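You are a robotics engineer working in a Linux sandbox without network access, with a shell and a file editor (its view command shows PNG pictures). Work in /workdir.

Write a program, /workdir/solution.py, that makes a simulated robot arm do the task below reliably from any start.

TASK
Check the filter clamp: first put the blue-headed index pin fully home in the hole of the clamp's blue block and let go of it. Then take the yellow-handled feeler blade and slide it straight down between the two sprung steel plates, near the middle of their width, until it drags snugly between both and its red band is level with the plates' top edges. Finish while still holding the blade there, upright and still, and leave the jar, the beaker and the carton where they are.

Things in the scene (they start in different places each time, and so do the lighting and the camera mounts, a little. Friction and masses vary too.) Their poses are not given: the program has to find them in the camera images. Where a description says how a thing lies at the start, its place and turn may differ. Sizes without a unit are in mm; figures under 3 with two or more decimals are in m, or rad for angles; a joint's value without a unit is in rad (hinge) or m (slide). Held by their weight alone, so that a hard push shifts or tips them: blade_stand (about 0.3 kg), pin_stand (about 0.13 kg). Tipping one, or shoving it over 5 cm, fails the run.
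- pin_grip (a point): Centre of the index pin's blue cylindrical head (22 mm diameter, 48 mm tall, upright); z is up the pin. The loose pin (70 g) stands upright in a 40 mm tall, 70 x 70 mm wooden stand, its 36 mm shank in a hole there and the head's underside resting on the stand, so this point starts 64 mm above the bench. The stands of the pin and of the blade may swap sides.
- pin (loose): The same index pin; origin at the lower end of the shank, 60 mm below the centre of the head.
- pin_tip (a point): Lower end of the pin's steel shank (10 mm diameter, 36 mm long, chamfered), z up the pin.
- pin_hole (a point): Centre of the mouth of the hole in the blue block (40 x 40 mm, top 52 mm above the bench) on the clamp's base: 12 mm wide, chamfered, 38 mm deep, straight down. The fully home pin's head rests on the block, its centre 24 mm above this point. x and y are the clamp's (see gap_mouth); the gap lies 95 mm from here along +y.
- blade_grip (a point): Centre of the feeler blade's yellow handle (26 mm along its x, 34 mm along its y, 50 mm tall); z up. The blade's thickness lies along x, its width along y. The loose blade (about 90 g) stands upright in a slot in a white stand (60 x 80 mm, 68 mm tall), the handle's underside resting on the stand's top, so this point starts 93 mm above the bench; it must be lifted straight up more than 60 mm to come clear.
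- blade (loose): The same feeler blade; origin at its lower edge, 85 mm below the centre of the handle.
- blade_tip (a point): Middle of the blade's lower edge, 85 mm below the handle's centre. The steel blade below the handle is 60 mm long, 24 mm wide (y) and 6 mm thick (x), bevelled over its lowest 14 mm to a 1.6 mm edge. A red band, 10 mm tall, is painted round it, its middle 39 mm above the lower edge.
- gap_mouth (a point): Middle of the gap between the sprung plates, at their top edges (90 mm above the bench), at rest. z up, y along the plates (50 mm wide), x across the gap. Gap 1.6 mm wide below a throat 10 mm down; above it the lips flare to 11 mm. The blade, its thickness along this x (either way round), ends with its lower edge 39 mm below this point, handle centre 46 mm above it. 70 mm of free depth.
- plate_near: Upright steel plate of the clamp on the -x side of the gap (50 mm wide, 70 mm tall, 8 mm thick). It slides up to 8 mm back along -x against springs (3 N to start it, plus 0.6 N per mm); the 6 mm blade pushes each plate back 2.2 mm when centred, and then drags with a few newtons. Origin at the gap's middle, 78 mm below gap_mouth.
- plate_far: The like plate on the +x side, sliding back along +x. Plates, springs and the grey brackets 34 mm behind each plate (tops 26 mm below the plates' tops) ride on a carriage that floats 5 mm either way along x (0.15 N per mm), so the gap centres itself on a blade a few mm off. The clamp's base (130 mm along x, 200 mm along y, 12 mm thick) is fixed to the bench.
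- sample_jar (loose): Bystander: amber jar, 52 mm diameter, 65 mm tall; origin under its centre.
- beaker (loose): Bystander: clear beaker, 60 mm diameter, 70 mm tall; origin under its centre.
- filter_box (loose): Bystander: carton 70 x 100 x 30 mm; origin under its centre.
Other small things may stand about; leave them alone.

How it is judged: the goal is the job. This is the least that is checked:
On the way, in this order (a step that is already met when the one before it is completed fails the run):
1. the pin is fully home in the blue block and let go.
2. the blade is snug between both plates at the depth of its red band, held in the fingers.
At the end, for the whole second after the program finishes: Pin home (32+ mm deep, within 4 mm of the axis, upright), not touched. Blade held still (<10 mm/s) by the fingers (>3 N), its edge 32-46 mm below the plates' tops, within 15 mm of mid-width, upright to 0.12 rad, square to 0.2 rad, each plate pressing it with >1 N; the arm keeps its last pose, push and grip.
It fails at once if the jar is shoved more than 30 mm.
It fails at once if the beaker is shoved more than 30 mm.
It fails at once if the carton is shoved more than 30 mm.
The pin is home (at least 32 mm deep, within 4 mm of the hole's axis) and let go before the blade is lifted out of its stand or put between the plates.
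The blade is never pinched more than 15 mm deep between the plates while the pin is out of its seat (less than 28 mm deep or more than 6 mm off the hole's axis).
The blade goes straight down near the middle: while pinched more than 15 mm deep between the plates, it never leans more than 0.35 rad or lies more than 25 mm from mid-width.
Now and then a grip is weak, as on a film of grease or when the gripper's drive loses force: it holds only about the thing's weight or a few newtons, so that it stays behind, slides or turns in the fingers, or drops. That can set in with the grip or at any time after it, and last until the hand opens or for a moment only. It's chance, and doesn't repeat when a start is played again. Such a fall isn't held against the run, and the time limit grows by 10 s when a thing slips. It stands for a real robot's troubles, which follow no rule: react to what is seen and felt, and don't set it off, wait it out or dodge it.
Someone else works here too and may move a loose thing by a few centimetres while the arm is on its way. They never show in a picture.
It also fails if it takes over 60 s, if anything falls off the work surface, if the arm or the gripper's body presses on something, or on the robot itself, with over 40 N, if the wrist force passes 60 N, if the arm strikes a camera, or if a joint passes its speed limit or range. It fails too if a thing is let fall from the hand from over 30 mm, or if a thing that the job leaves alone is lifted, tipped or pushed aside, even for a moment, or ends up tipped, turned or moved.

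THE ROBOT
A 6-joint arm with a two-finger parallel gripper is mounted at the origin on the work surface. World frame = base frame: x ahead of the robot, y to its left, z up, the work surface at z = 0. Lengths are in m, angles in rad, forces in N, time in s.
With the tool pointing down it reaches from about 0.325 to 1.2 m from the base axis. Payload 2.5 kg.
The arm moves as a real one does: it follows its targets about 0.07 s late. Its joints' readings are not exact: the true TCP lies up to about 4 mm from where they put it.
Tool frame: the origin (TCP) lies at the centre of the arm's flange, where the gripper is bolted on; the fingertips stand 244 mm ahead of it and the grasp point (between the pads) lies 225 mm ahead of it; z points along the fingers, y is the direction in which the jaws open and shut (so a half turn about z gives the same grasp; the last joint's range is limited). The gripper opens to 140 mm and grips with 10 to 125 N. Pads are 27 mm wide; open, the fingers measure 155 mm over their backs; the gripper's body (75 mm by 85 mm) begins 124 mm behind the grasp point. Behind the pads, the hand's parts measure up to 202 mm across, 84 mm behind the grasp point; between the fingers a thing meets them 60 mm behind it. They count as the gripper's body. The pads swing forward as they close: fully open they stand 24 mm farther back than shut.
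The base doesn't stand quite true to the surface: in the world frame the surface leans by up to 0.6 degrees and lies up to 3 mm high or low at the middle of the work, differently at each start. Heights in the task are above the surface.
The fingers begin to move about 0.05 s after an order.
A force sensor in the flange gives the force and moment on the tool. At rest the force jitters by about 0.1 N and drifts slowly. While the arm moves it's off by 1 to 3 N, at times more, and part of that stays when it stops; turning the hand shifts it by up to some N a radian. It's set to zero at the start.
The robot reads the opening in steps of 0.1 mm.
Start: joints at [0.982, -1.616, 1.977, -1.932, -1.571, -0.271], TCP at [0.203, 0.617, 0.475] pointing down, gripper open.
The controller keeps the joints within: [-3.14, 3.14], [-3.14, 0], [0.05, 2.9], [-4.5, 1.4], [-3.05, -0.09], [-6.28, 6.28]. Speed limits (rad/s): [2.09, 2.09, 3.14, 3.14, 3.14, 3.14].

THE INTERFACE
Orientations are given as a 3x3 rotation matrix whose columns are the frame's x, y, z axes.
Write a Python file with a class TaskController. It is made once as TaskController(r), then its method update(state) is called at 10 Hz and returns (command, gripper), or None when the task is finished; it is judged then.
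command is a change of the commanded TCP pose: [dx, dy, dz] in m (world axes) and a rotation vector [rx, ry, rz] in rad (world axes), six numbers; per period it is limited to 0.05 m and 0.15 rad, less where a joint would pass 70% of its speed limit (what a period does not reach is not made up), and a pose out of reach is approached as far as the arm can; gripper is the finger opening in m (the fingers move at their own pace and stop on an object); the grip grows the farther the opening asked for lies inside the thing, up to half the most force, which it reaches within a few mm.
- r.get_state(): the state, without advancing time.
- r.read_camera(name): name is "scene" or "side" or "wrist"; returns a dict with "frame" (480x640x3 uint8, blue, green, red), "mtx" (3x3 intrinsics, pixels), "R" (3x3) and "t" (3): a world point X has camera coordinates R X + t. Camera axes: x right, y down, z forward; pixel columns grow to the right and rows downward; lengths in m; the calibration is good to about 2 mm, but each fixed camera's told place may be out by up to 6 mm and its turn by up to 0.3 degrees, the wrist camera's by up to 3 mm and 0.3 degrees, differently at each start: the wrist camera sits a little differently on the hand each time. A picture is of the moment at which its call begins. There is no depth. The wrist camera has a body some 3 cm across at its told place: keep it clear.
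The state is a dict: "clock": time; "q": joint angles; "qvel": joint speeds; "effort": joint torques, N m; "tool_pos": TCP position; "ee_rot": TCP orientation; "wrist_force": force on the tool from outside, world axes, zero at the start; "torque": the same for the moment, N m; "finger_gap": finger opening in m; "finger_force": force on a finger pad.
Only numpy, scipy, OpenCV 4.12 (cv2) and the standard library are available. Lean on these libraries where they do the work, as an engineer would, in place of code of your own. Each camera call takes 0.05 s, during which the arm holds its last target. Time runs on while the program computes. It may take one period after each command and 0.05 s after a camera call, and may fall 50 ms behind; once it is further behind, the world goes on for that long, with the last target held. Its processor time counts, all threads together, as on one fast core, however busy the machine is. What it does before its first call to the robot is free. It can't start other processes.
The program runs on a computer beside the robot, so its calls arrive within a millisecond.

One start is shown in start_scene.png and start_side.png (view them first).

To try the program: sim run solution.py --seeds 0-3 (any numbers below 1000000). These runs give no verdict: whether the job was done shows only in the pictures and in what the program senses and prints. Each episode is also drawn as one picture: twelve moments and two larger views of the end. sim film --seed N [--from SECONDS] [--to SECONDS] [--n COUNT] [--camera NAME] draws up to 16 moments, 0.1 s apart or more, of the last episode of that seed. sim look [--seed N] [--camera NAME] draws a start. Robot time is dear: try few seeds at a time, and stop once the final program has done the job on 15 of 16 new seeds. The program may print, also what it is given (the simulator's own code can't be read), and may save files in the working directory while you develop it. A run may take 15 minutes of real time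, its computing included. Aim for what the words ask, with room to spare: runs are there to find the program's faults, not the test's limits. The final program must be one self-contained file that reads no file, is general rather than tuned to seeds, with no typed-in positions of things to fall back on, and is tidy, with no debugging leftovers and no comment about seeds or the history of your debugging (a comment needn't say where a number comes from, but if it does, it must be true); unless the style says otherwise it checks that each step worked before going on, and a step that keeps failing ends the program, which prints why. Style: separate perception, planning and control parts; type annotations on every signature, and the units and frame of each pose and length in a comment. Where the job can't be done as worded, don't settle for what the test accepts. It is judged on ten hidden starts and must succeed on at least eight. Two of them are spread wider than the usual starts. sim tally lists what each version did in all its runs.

View /workdir/start_scene.png

View /workdir/start_side.png

```bash
cd /workdir; ls -la; sim --help; sim run --help; sim look --help; sim film --help; nproc; python3 -c "import cv2,scipy,numpy;print(cv2.__version__,scipy.__version__,numpy.__version__)"
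```

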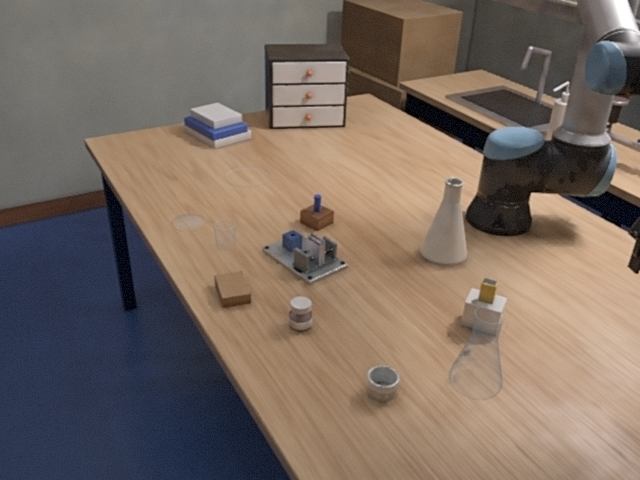

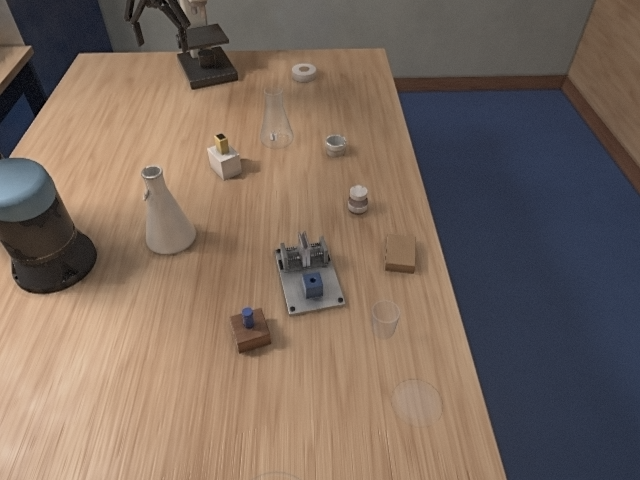

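```text
total 788
drwxr-xr-x  3 agent agent   4096 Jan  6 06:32 .
drwxr-xr-x 23 root  root    4096 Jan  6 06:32 ..
drwxr-xr-x  2 agent agent   4096 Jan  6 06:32 pics
-rw-r--r--  1 agent agent 416739 Jan  1  1970 start_scene.png
-rw-r--r--  1 agent agent 374853 Jan  1  1970 start_side.png
usage: sim [-h] {run,look,film,tally} ...

positional arguments:
  {run,look,film,tally}

options:
  -h, --help            show this help message and exit
usage: sim run [-h] [--seeds SEEDS] [--film] program

positional arguments:
  program

options:
  -h, --help     show this help message and exit
  --seeds SEEDS
  --film
usage: sim look [-h] [--seed SEED] [--camera CAMERA]

options:
  -h, --help       show this help message and exit
  --seed SEED
  --camera CAMERA
usage: sim film [-h] [--seed SEED] [--from START] [--to STOP] [--n N]
                [--camera CAMERA]

options:
  -h, --help       show this help message and exit
  --seed SEED
  --from START
  --to STOP
  --n N
  --camera CAMERA
4
4.12.0 1.16.1 2.3.5
```

```bash
cd /workdir; for s in 0 1 2 3 4 5; do sim look --seed $s; done; sim look --seed 0 --camera wrist; ls -la pics; sim tally
```

```text
picture: /workdir/pics/look_1.png
picture: /workdir/pics/look_2.png
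picture: /workdir/pics/look_3.png
picture: /workdir/pics/look_4.png
picture: /workdir/pics/look_5.png
picture: /workdir/pics/look_6.png
picture: /workdir/pics/look_7.png
total 2872
drwxr-xr-x 2 agent agent   4096 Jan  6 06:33 .
drwxr-xr-x 3 agent agent   4096 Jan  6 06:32 ..
-rw-r--r-- 1 agent agent 409915 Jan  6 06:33 look_1.png
-rw-r--r-- 1 agent agent 420561 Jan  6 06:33 look_2.png
-rw-r--r-- 1 agent agent 412829 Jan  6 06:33 look_3.png
-rw-r--r-- 1 agent agent 413268 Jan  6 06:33 look_4.png
-rw-r--r-- 1 agent agent 421596 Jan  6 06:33 look_5.png
-rw-r--r-- 1 agent agent 420925 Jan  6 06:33 look_6.png
-rw-r--r-- 1 agent agent 423348 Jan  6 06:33 look_7.png
no runs yet
```

```bash
cd /workdir; for s in 0 1 2 3 4 5; do sim look --seed $s --camera side; done >/dev/null; python3 -c "
import cv2,numpy as np
def m(ids,n):
    I=[cv2.imread(f'pics/look_{i}.png') for i in ids]
    cv2.imwrite(n,np.vstack([np.hstack(I[:3]),np.hstack(I[3:])]))
m(range(1,7),'a.png');m(range(8,14),'b.png')"
```

View /workdir/a.png

View /workdir/b.png

View /workdir/pics/look_7.png

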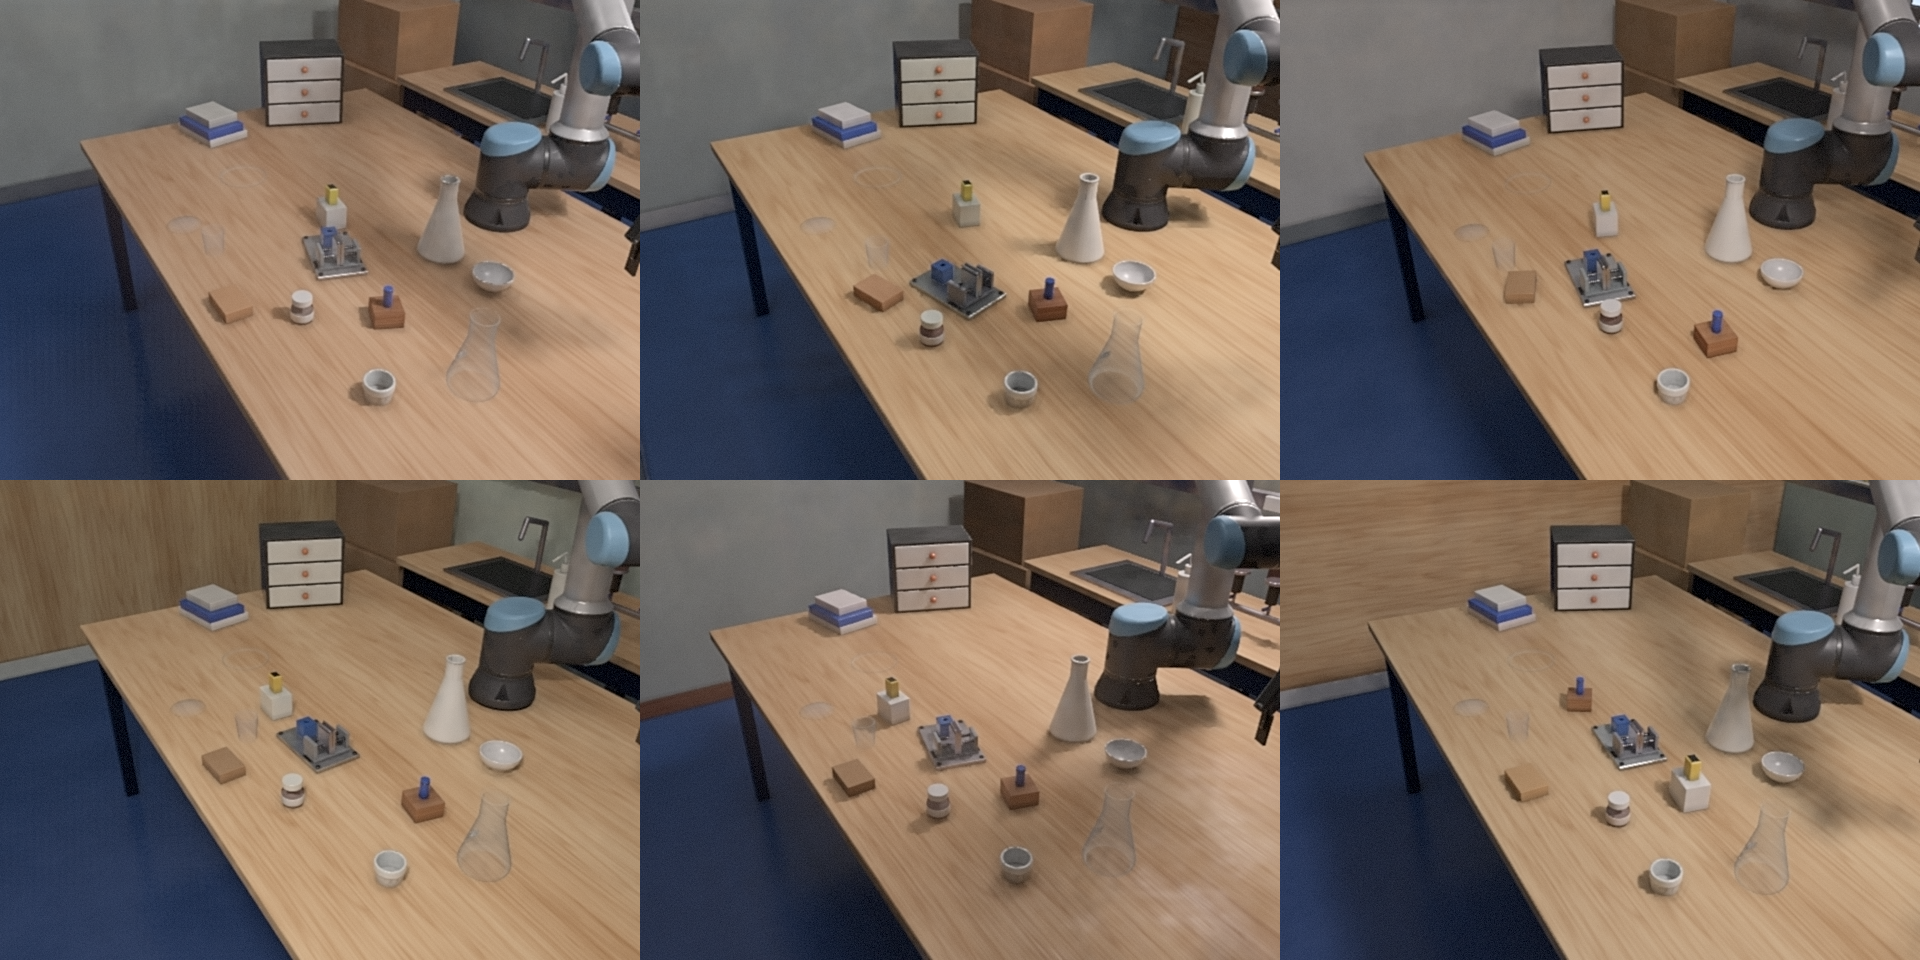

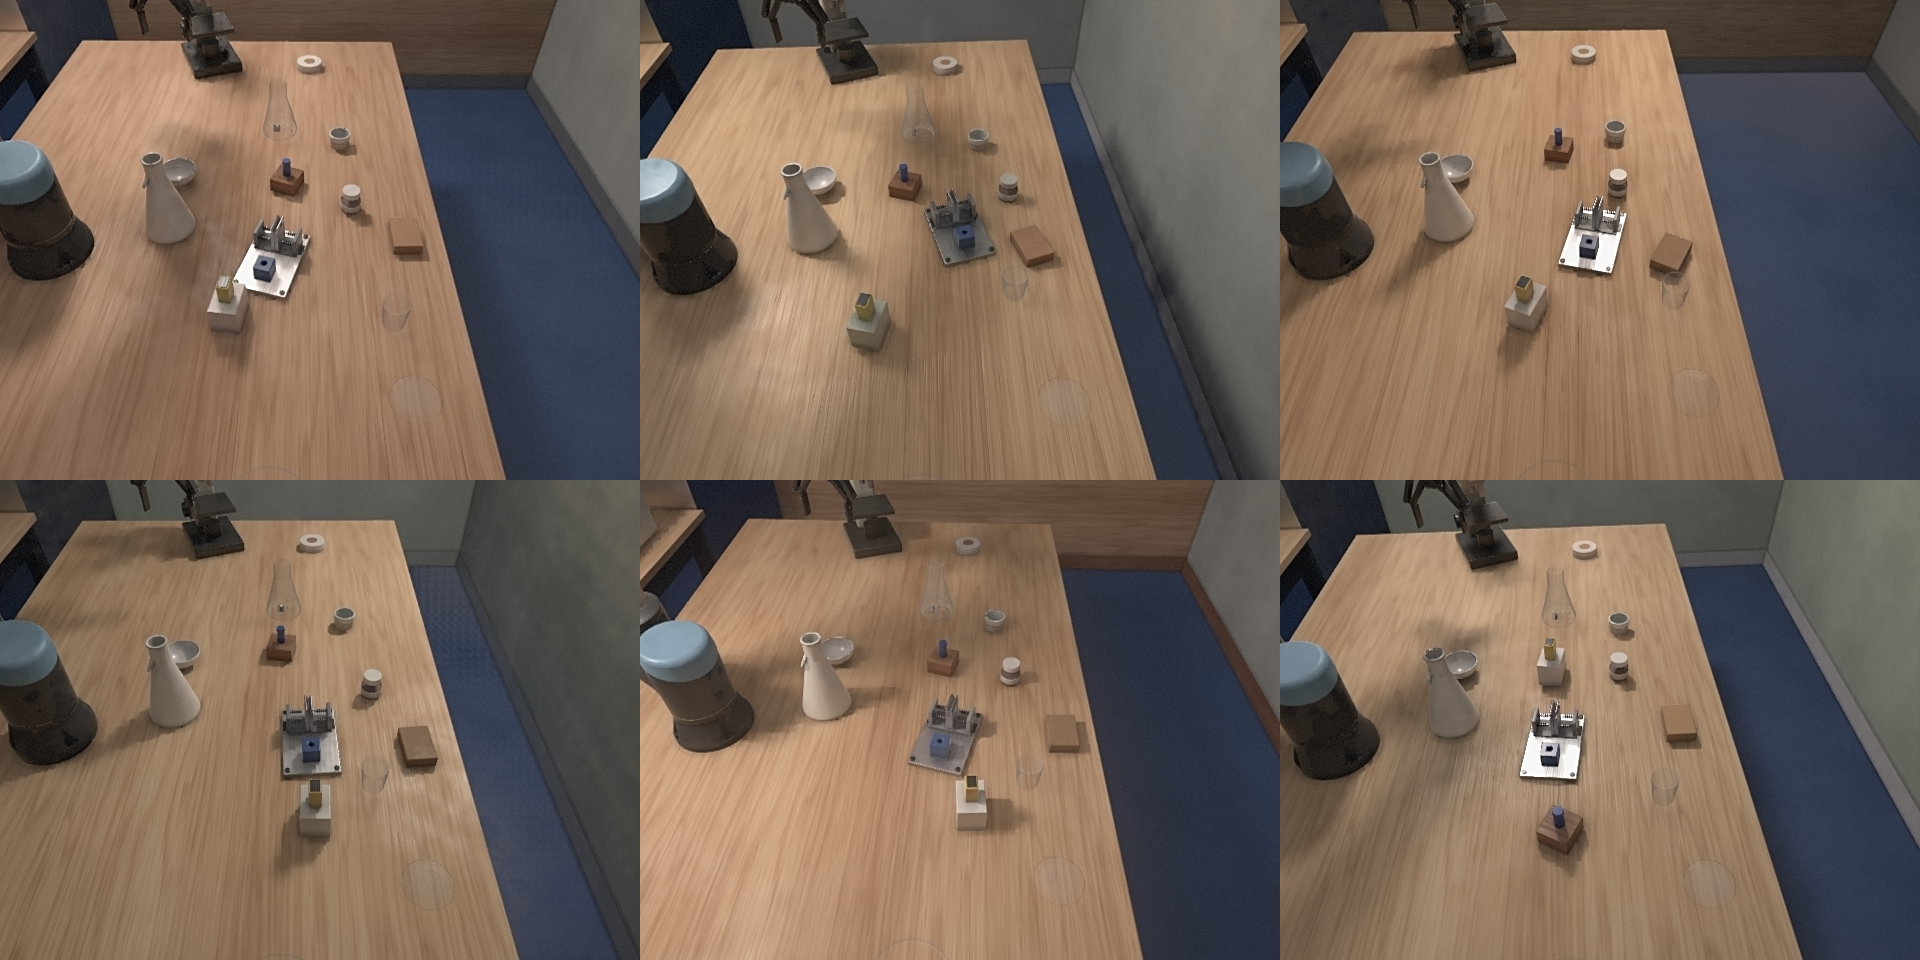

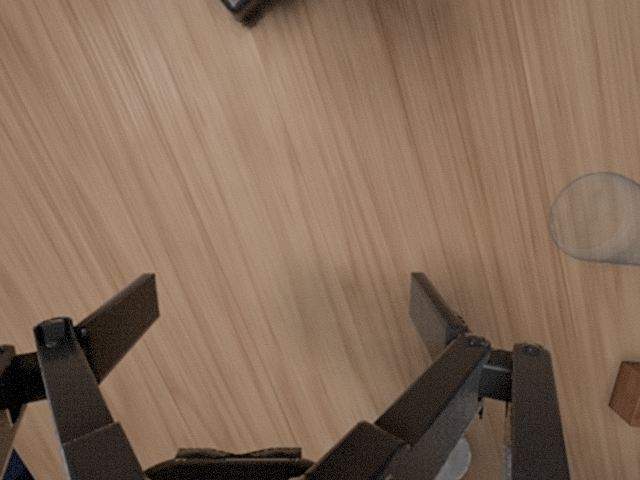

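```bash
cd /workdir; mkdir -p data; cat > probe0.py <<'E'
import numpy as np, pickle, time
class TaskController:
    def __init__(s,r):
        s.r=r
    def update(s,st):
        np.set_printoptions(precision=4,suppress=True)
        d={n:s.r.read_camera(n) for n in ("scene","side","wrist")}
        print(st)
        for n,c in d.items(): print(n,c['mtx'],c['R'],-c['R'].T@c['t'])
        c=d['wrist'];print('hand',st['ee_rot'].T@c['R'].T, st['ee_rot'].T@(-c['R'].T@c['t']-st['tool_pos']))
        pickle.dump((st,d),open('data/start_%d.pkl'%time.time_ns(),'wb'))
        return None
E
time sim run probe0.py --seeds 0-1; ls data
```

```text
seed 0: ran (1.45 s)
  peaks (forces smoothed over 0.04 s; joint_speed as a share of its limit): {'wrist_N': 0.03, 'joint_speed': 0.0}
  printed:
    {'clock': 0.0, 'q': array([ 0.982 , -1.6163,  1.9774, -1.9319, -1.5708, -0.271 ]), 'qvel': array([ 0.0008, -0.0003, -0.0009, -0.0006, -0.0004, -0.0003]), 'effort': array([  0.0127, -40.3854, -44.6815,  -4.2669,  -0.0094,   0.0015]), 'tool_pos': array([0.2031, 0.6175, 0.4751]), 'ee_rot': array([[ 0.3125,  0.9499, -0.    ],
           [ 0.9499, -0.3125, -0.    ],
           [-0.    , -0.    , -1.    ]]), 'wrist_force': array([0., 0., 0.]), 'torque': array([-0.    , -0.0004,  0.0003]), 'finger_force': 0.0, 'finger_gap': 0.139986}
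    scene [[637.7067   0.     307.7099]
     [  0.     637.7067 248.5634]
     [  0.       0.       1.    ]] [[-0.8751  0.4839  0.0114]
     [ 0.2551  0.4812 -0.8387]
     [-0.4113 -0.731  -0.5445]] [1.2712 1.1526 0.9411]
    side [[497.7802   0.     316.6361]
     [  0.     497.7802 233.2489]
     [  0.       0.       1.    ]] [[ 0.9999 -0.0111  0.0054]
     [-0.0041 -0.7074 -0.7068]
     [ 0.0117  0.7068 -0.7074]] [ 0.6218 -0.8294  0.8883]
    wrist [[382.9436   0.     320.6493]
     [  0.     382.9436 234.4064]
     [  0.       0.       1.    ]] [[ 0.95   -0.3121 -0.0001]
     [-0.3021 -0.9195  0.2517]
     [-0.0787 -0.2391 -0.9678]] [0.2491 0.6907 0.4544]
    hand [[ 0.0003 -0.9678 -0.2517]
     [ 1.      0.0004 -0.    ]
     [ 0.0001 -0.2517  0.9678]] [0.0839 0.0208 0.0207]
seed 1: ran (1.45 s)
  peaks (forces smoothed over 0.04 s; joint_speed as a share of its limit): {'wrist_N': 0.05, 'joint_speed': 0.0}
  printed:
    {'clock': 0.0, 'q': array([ 0.982 , -1.6163,  1.9774, -1.9319, -1.5708, -0.271 ]), 'qvel': array([-0.0001,  0.0001, -0.0018,  0.0005,  0.0004,  0.0012]), 'effort': array([ -0.4407, -39.6198, -44.8462,  -4.2882,  -0.0135,   0.0036]), 'tool_pos': array([0.2031, 0.6175, 0.4751]), 'ee_rot': array([[ 0.3125,  0.9499,  0.    ],
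           [ 0.9499, -0.3125,  0.    ],
           [ 0.    ,  0.    , -1.    ]]), 'wrist_force': array([0., 0., 0.]), 'torque': array([0.0051, 0.0034, 0.0019]), 'finger_force': 0.0, 'finger_gap': 0.139986}
    scene [[637.7067   0.     307.7099]
     [  0.     637.7067 248.5634]
     [  0.       0.       1.    ]] [[-0.8698  0.4933  0.0131]
     [ 0.2518  0.4665 -0.8479]
     [-0.4244 -0.7342 -0.53  ]] [1.2812 1.1368 0.8875]
    side [[497.7802   0.     316.6361]
     [  0.     497.7802 233.2489]
     [  0.       0.       1.    ]] [[ 0.9989 -0.0363 -0.0284]
     [-0.0459 -0.719  -0.6935]
     [ 0.0048  0.6941 -0.7199]] [ 0.6287 -0.8096  0.9049]
    wrist [[382.9436   0.     320.6493]
     [  0.     382.9436 234.4064]
     [  0.       0.       1.    ]] [[ 0.95   -0.3121 -0.0001]
     [-0.3021 -0.9195  0.2517]
     [-0.0787 -0.2391 -0.9678]] [0.2491 0.6907 0.4544]
    hand [[ 0.0004 -0.9678 -0.2517]
     [ 1.      0.0004 -0.    ]
     [ 0.0001 -0.2517  0.9678]] [0.0839 0.0208 0.0207]
2 run
start_1799217231631939868.pkl
start_1799217231824512485.pkl

real	0m3.657s
user	0m0.024s
sys	0m0.008s
```

```bash
cd /workdir; cat > t1.py <<'E'
import cv2,numpy as np,pickle,glob
out=[]
for i in list(range(1,7))+list(range(8,14)):
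    I=cv2.imread(f'pics/look_{i}.png')
    h=cv2.cvtColor(cv2.GaussianBlur(I,(3,3),0),cv2.COLOR_BGR2HSV)
    b=cv2.inRange(h,(100,70,25),(130,255,255)); y=cv2.inRange(h,(19,120,60),(35,255,255))
    J=I.copy();J[b>0]=(255,0,0);J[y>0]=(0,255,0)
    out.append(cv2.resize(np.vstack([I[130:370,200:500],J[130:370,200:500]]),None,fx=1.1,fy=1.1))
cv2.imwrite('a.png',np.vstack([np.hstack(out[:6]),np.hstack(out[6:])]))
st,d=pickle.load(open(sorted(glob.glob('data/start*'))[0],'rb'))
def tri(a,b):
    A=0;B=0
    for n,p in(('scene',a),('side',b)):
        c=d[n];o=-c['R'].T@c['t'];v=c['R'].T@np.linalg.inv(c['mtx'])@[*p,1];v/=np.linalg.norm(v);M=np.eye(3)-np.outer(v,v);A=A+M;B=B+M@o
    return np.linalg.solve(A,B).round(3)
print('white flask top',tri((450,179),(152,159)),'glass',tri((485,316),(279,82)),'pin',tri((388,296),(286,166)),'blade',tri((332,196),(225,290)),'block',tri((329,238),(264,268)),'jar',tri((302,298),(351,190)),'beaker',tri((213,234),(396,304)))
E
python3 t1.py
```

View /workdir/a.png

```text
white flask top [0.265 0.077 0.221] glass [0.526 0.498 0.184] pin [0.554 0.243 0.072] blade [ 0.443 -0.192  0.091] block [ 0.513 -0.084  0.033] jar [0.723 0.15  0.066] beaker [ 0.794 -0.208  0.06 ]
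```

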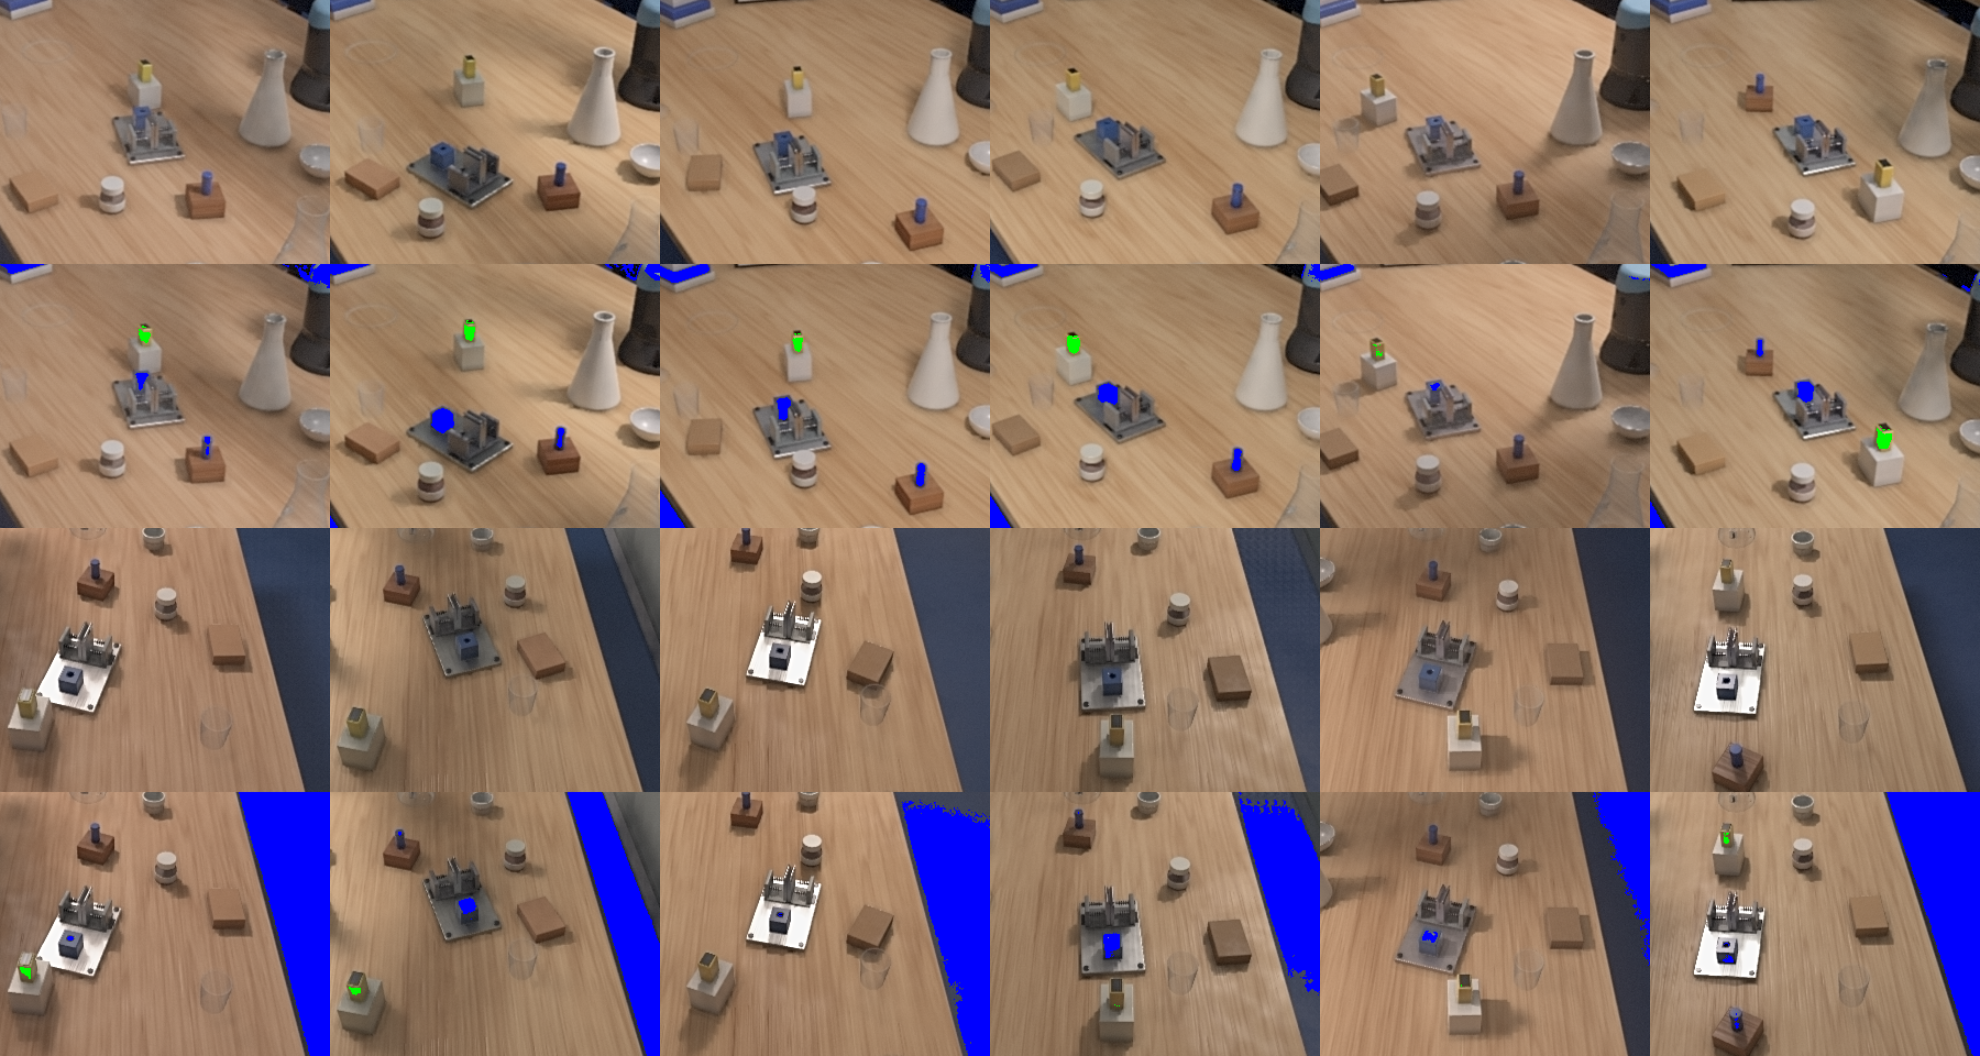

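```bash
cd /workdir; cat > probe1.py <<'E'
import numpy as np, pickle, time, cv2
from scipy.spatial.transform import Rotation as Ro
def down(a): return np.array([[np.cos(a),np.sin(a),0],[np.sin(a),-np.cos(a),0],[0,0,-1]])
class TaskController:
    def __init__(s,r):
        s.r=r; s.g=s.run(); s.log=[]; s.grip=0.14; s.tr=[]
    def update(s,st):
        s.st=st; s.tr.append(st)
        c=next(s.g,None)
        if c is None: pickle.dump((s.log,s.tr),open('data/p1_%d.pkl'%time.time_ns(),'wb'))
        return c
    def go(s,p,R,v=.4):
        p=np.array(p);d=p-s.p;w=Ro.from_matrix(R@s.R.T).as_rotvec()
        n=int(max(np.linalg.norm(d)/v,np.linalg.norm(w)/1.3,.2)*15)+1
        u=np.diff((1-np.cos(np.linspace(0,np.pi,n+1)))/2)*1
        for k in u: yield np.r_[d*k,w*k],s.grip
        s.p,s.R=p,R
        for k in range(3): yield np.zeros(6),s.grip
        print(round(s.st['clock'],2),(s.st['tool_pos']-p).round(4),s.st['wrist_force'].round(2),s.st['q'].round(2))
    def snap(s,n='wrist'):
        c=s.r.read_camera(n); s.log.append((n,s.st,c)); return c
    def run(s):
        s.p=s.st['tool_pos'];s.R=s.st['ee_rot']
        for n in('scene','side','wrist'): s.snap(n)
        yield from s.go([.42,.35,.62],down(.5),.3)
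        yield from s.go([.52,0,.68],down(0),.3)
        c=s.snap();s.snap('scene');s.snap('side')
        lab=cv2.cvtColor(cv2.GaussianBlur(c['frame'],(5,5),0),cv2.COLOR_BGR2Lab).astype(int)-128
        o=-c['R'].T@c['t'];P=[]
        for m,z in((lab[...,2]<-5,.06),((lab[...,2]>22)&(lab[...,2]>4*lab[...,1]+5),.1)):
            n,l,stt,ce=cv2.connectedComponentsWithStats(m.astype('uint8'))
            for i in range(1,n):
                v=c['R'].T@np.linalg.inv(c['mtx'])@[*ce[i],1];p=o+v*(z-o[2])/v[2]
                if 30<stt[i,4]<1500 and .38<p[0]<.8 and abs(p[1])<.5: P.append(p);print(p,stt[i])
        P.sort(key=lambda p:p[1])
        for p in P[:3]:
            yield from s.go([p[0],p[1],p[2]+.33],down(0),.3); s.snap()
            yield from s.go([p[0],p[1],p[2]+.33],down(np.pi/2),.3); s.snap()
E
time sim run probe1.py --seeds 0,4 || sim run probe1.py --seeds 4; ls data
```

```text
seed 0: ran (19.26 s, 0.06 s of it while the program computed)
  peaks (forces smoothed over 0.04 s; joint_speed as a share of its limit): {'wrist_N': 1.18, 'joint_speed': 0.58}
  printed:
    2.35 [ 0. -0.  0.] [ 5.23 -3.12 -0.95] [ 0.37 -1.85  1.91 -1.63 -1.57 -0.13]
    4.55 [-0. -0.  0.] [ 7.36 -7.55 -0.82] [-0.34 -1.9   1.84 -1.51 -1.57 -0.34]
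    [0.54936007 0.25233215 0.06      ] [133 165  26  15 285]
    [ 0.51629731 -0.08292074  0.06      ] [344 177  34  32 806]
    [ 0.45167743 -0.18008965  0.1       ] [420 232  21  17 153]
    6.66 [-0. -0. -0.] [ 7.4  -7.47  0.35] [-0.75 -1.89  2.28 -1.96 -1.57 -0.75]
    8.91 [-0.  0.  0.] [-3.3   0.31 -0.05] [-0.75 -1.89  2.28 -1.96 -1.57 -2.32]
    11.16 [-0.  0.  0.] [ 6.97 -7.93 -0.35] [-0.5  -1.78  2.28 -2.07 -1.57 -0.5 ]
    13.41 [-0.  0.  0.] [-3.47 -0.32 -0.13] [-0.5  -1.78  2.28 -2.07 -1.57 -2.07]
    15.66 [-0.  0. -0.] [ 7.29 -8.36 -0.78] [ 0.14 -1.63  2.15 -2.1  -1.57  0.14]
    17.91 [0. 0. 0.] [-4.03  0.01 -1.06] [ 0.14 -1.63  2.15 -2.1  -1.57 -1.43]
seed 4: ran (19.56 s, 0.06 s of it while the program computed)
  peaks (forces smoothed over 0.04 s; joint_speed as a share of its limit): {'wrist_N': 0.98, 'joint_speed': 0.56}
  printed:
    2.35 [ 0. -0.  0.] [-0.74  4.01 -0.05] [ 0.37 -1.85  1.91 -1.63 -1.57 -0.13]
    4.55 [ 0. -0.  0.] [ 0.88  5.69 -0.06] [-0.34 -1.9   1.84 -1.51 -1.57 -0.34]
    [ 0.57280917 -0.07553702  0.06      ] [340 140  33  33 829]
    [0.55604375 0.24864213 0.06      ] [135 160  25  15 303]
    [ 0.64557104 -0.22739423  0.1       ] [468  95   6  16  58]
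    6.96 [ 0. -0. -0.] [1.21 5.48 0.39] [-0.6  -1.53  1.97 -2.02 -1.57 -0.6 ]
    9.21 [ 0. -0.  0.] [ 1.37 -0.89  0.74] [-0.6  -1.53  1.97 -2.02 -1.57 -2.17]
    11.46 [-0.  0.  0.] [0.35 5.62 0.49] [-0.44 -1.68  2.2  -2.09 -1.57 -0.44]
    13.71 [ 0. -0.  0.] [ 1.62 -0.61  0.17] [-0.44 -1.68  2.2  -2.09 -1.57 -2.01]
    15.96 [-0.  0.  0.] [0.54 5.5  0.44] [ 0.13 -1.62  2.15 -2.1  -1.57  0.13]
    18.21 [ 0.  0. -0.] [ 1.37 -1.25  0.35] [ 0.13 -1.62  2.15 -2.1  -1.57 -1.44]
seed 0 drawn, picture: /workdir/pics/film_4_0.png
seed 4 drawn, picture: /workdir/pics/film_4_4.png
2 run
p1_1799217311832579456.pkl
p1_1799217312867412198.pkl
start_1799217231631939868.pkl
start_1799217231824512485.pkl

real	0m15.061s
user	0m0.022s
sys	0m0.000s
```

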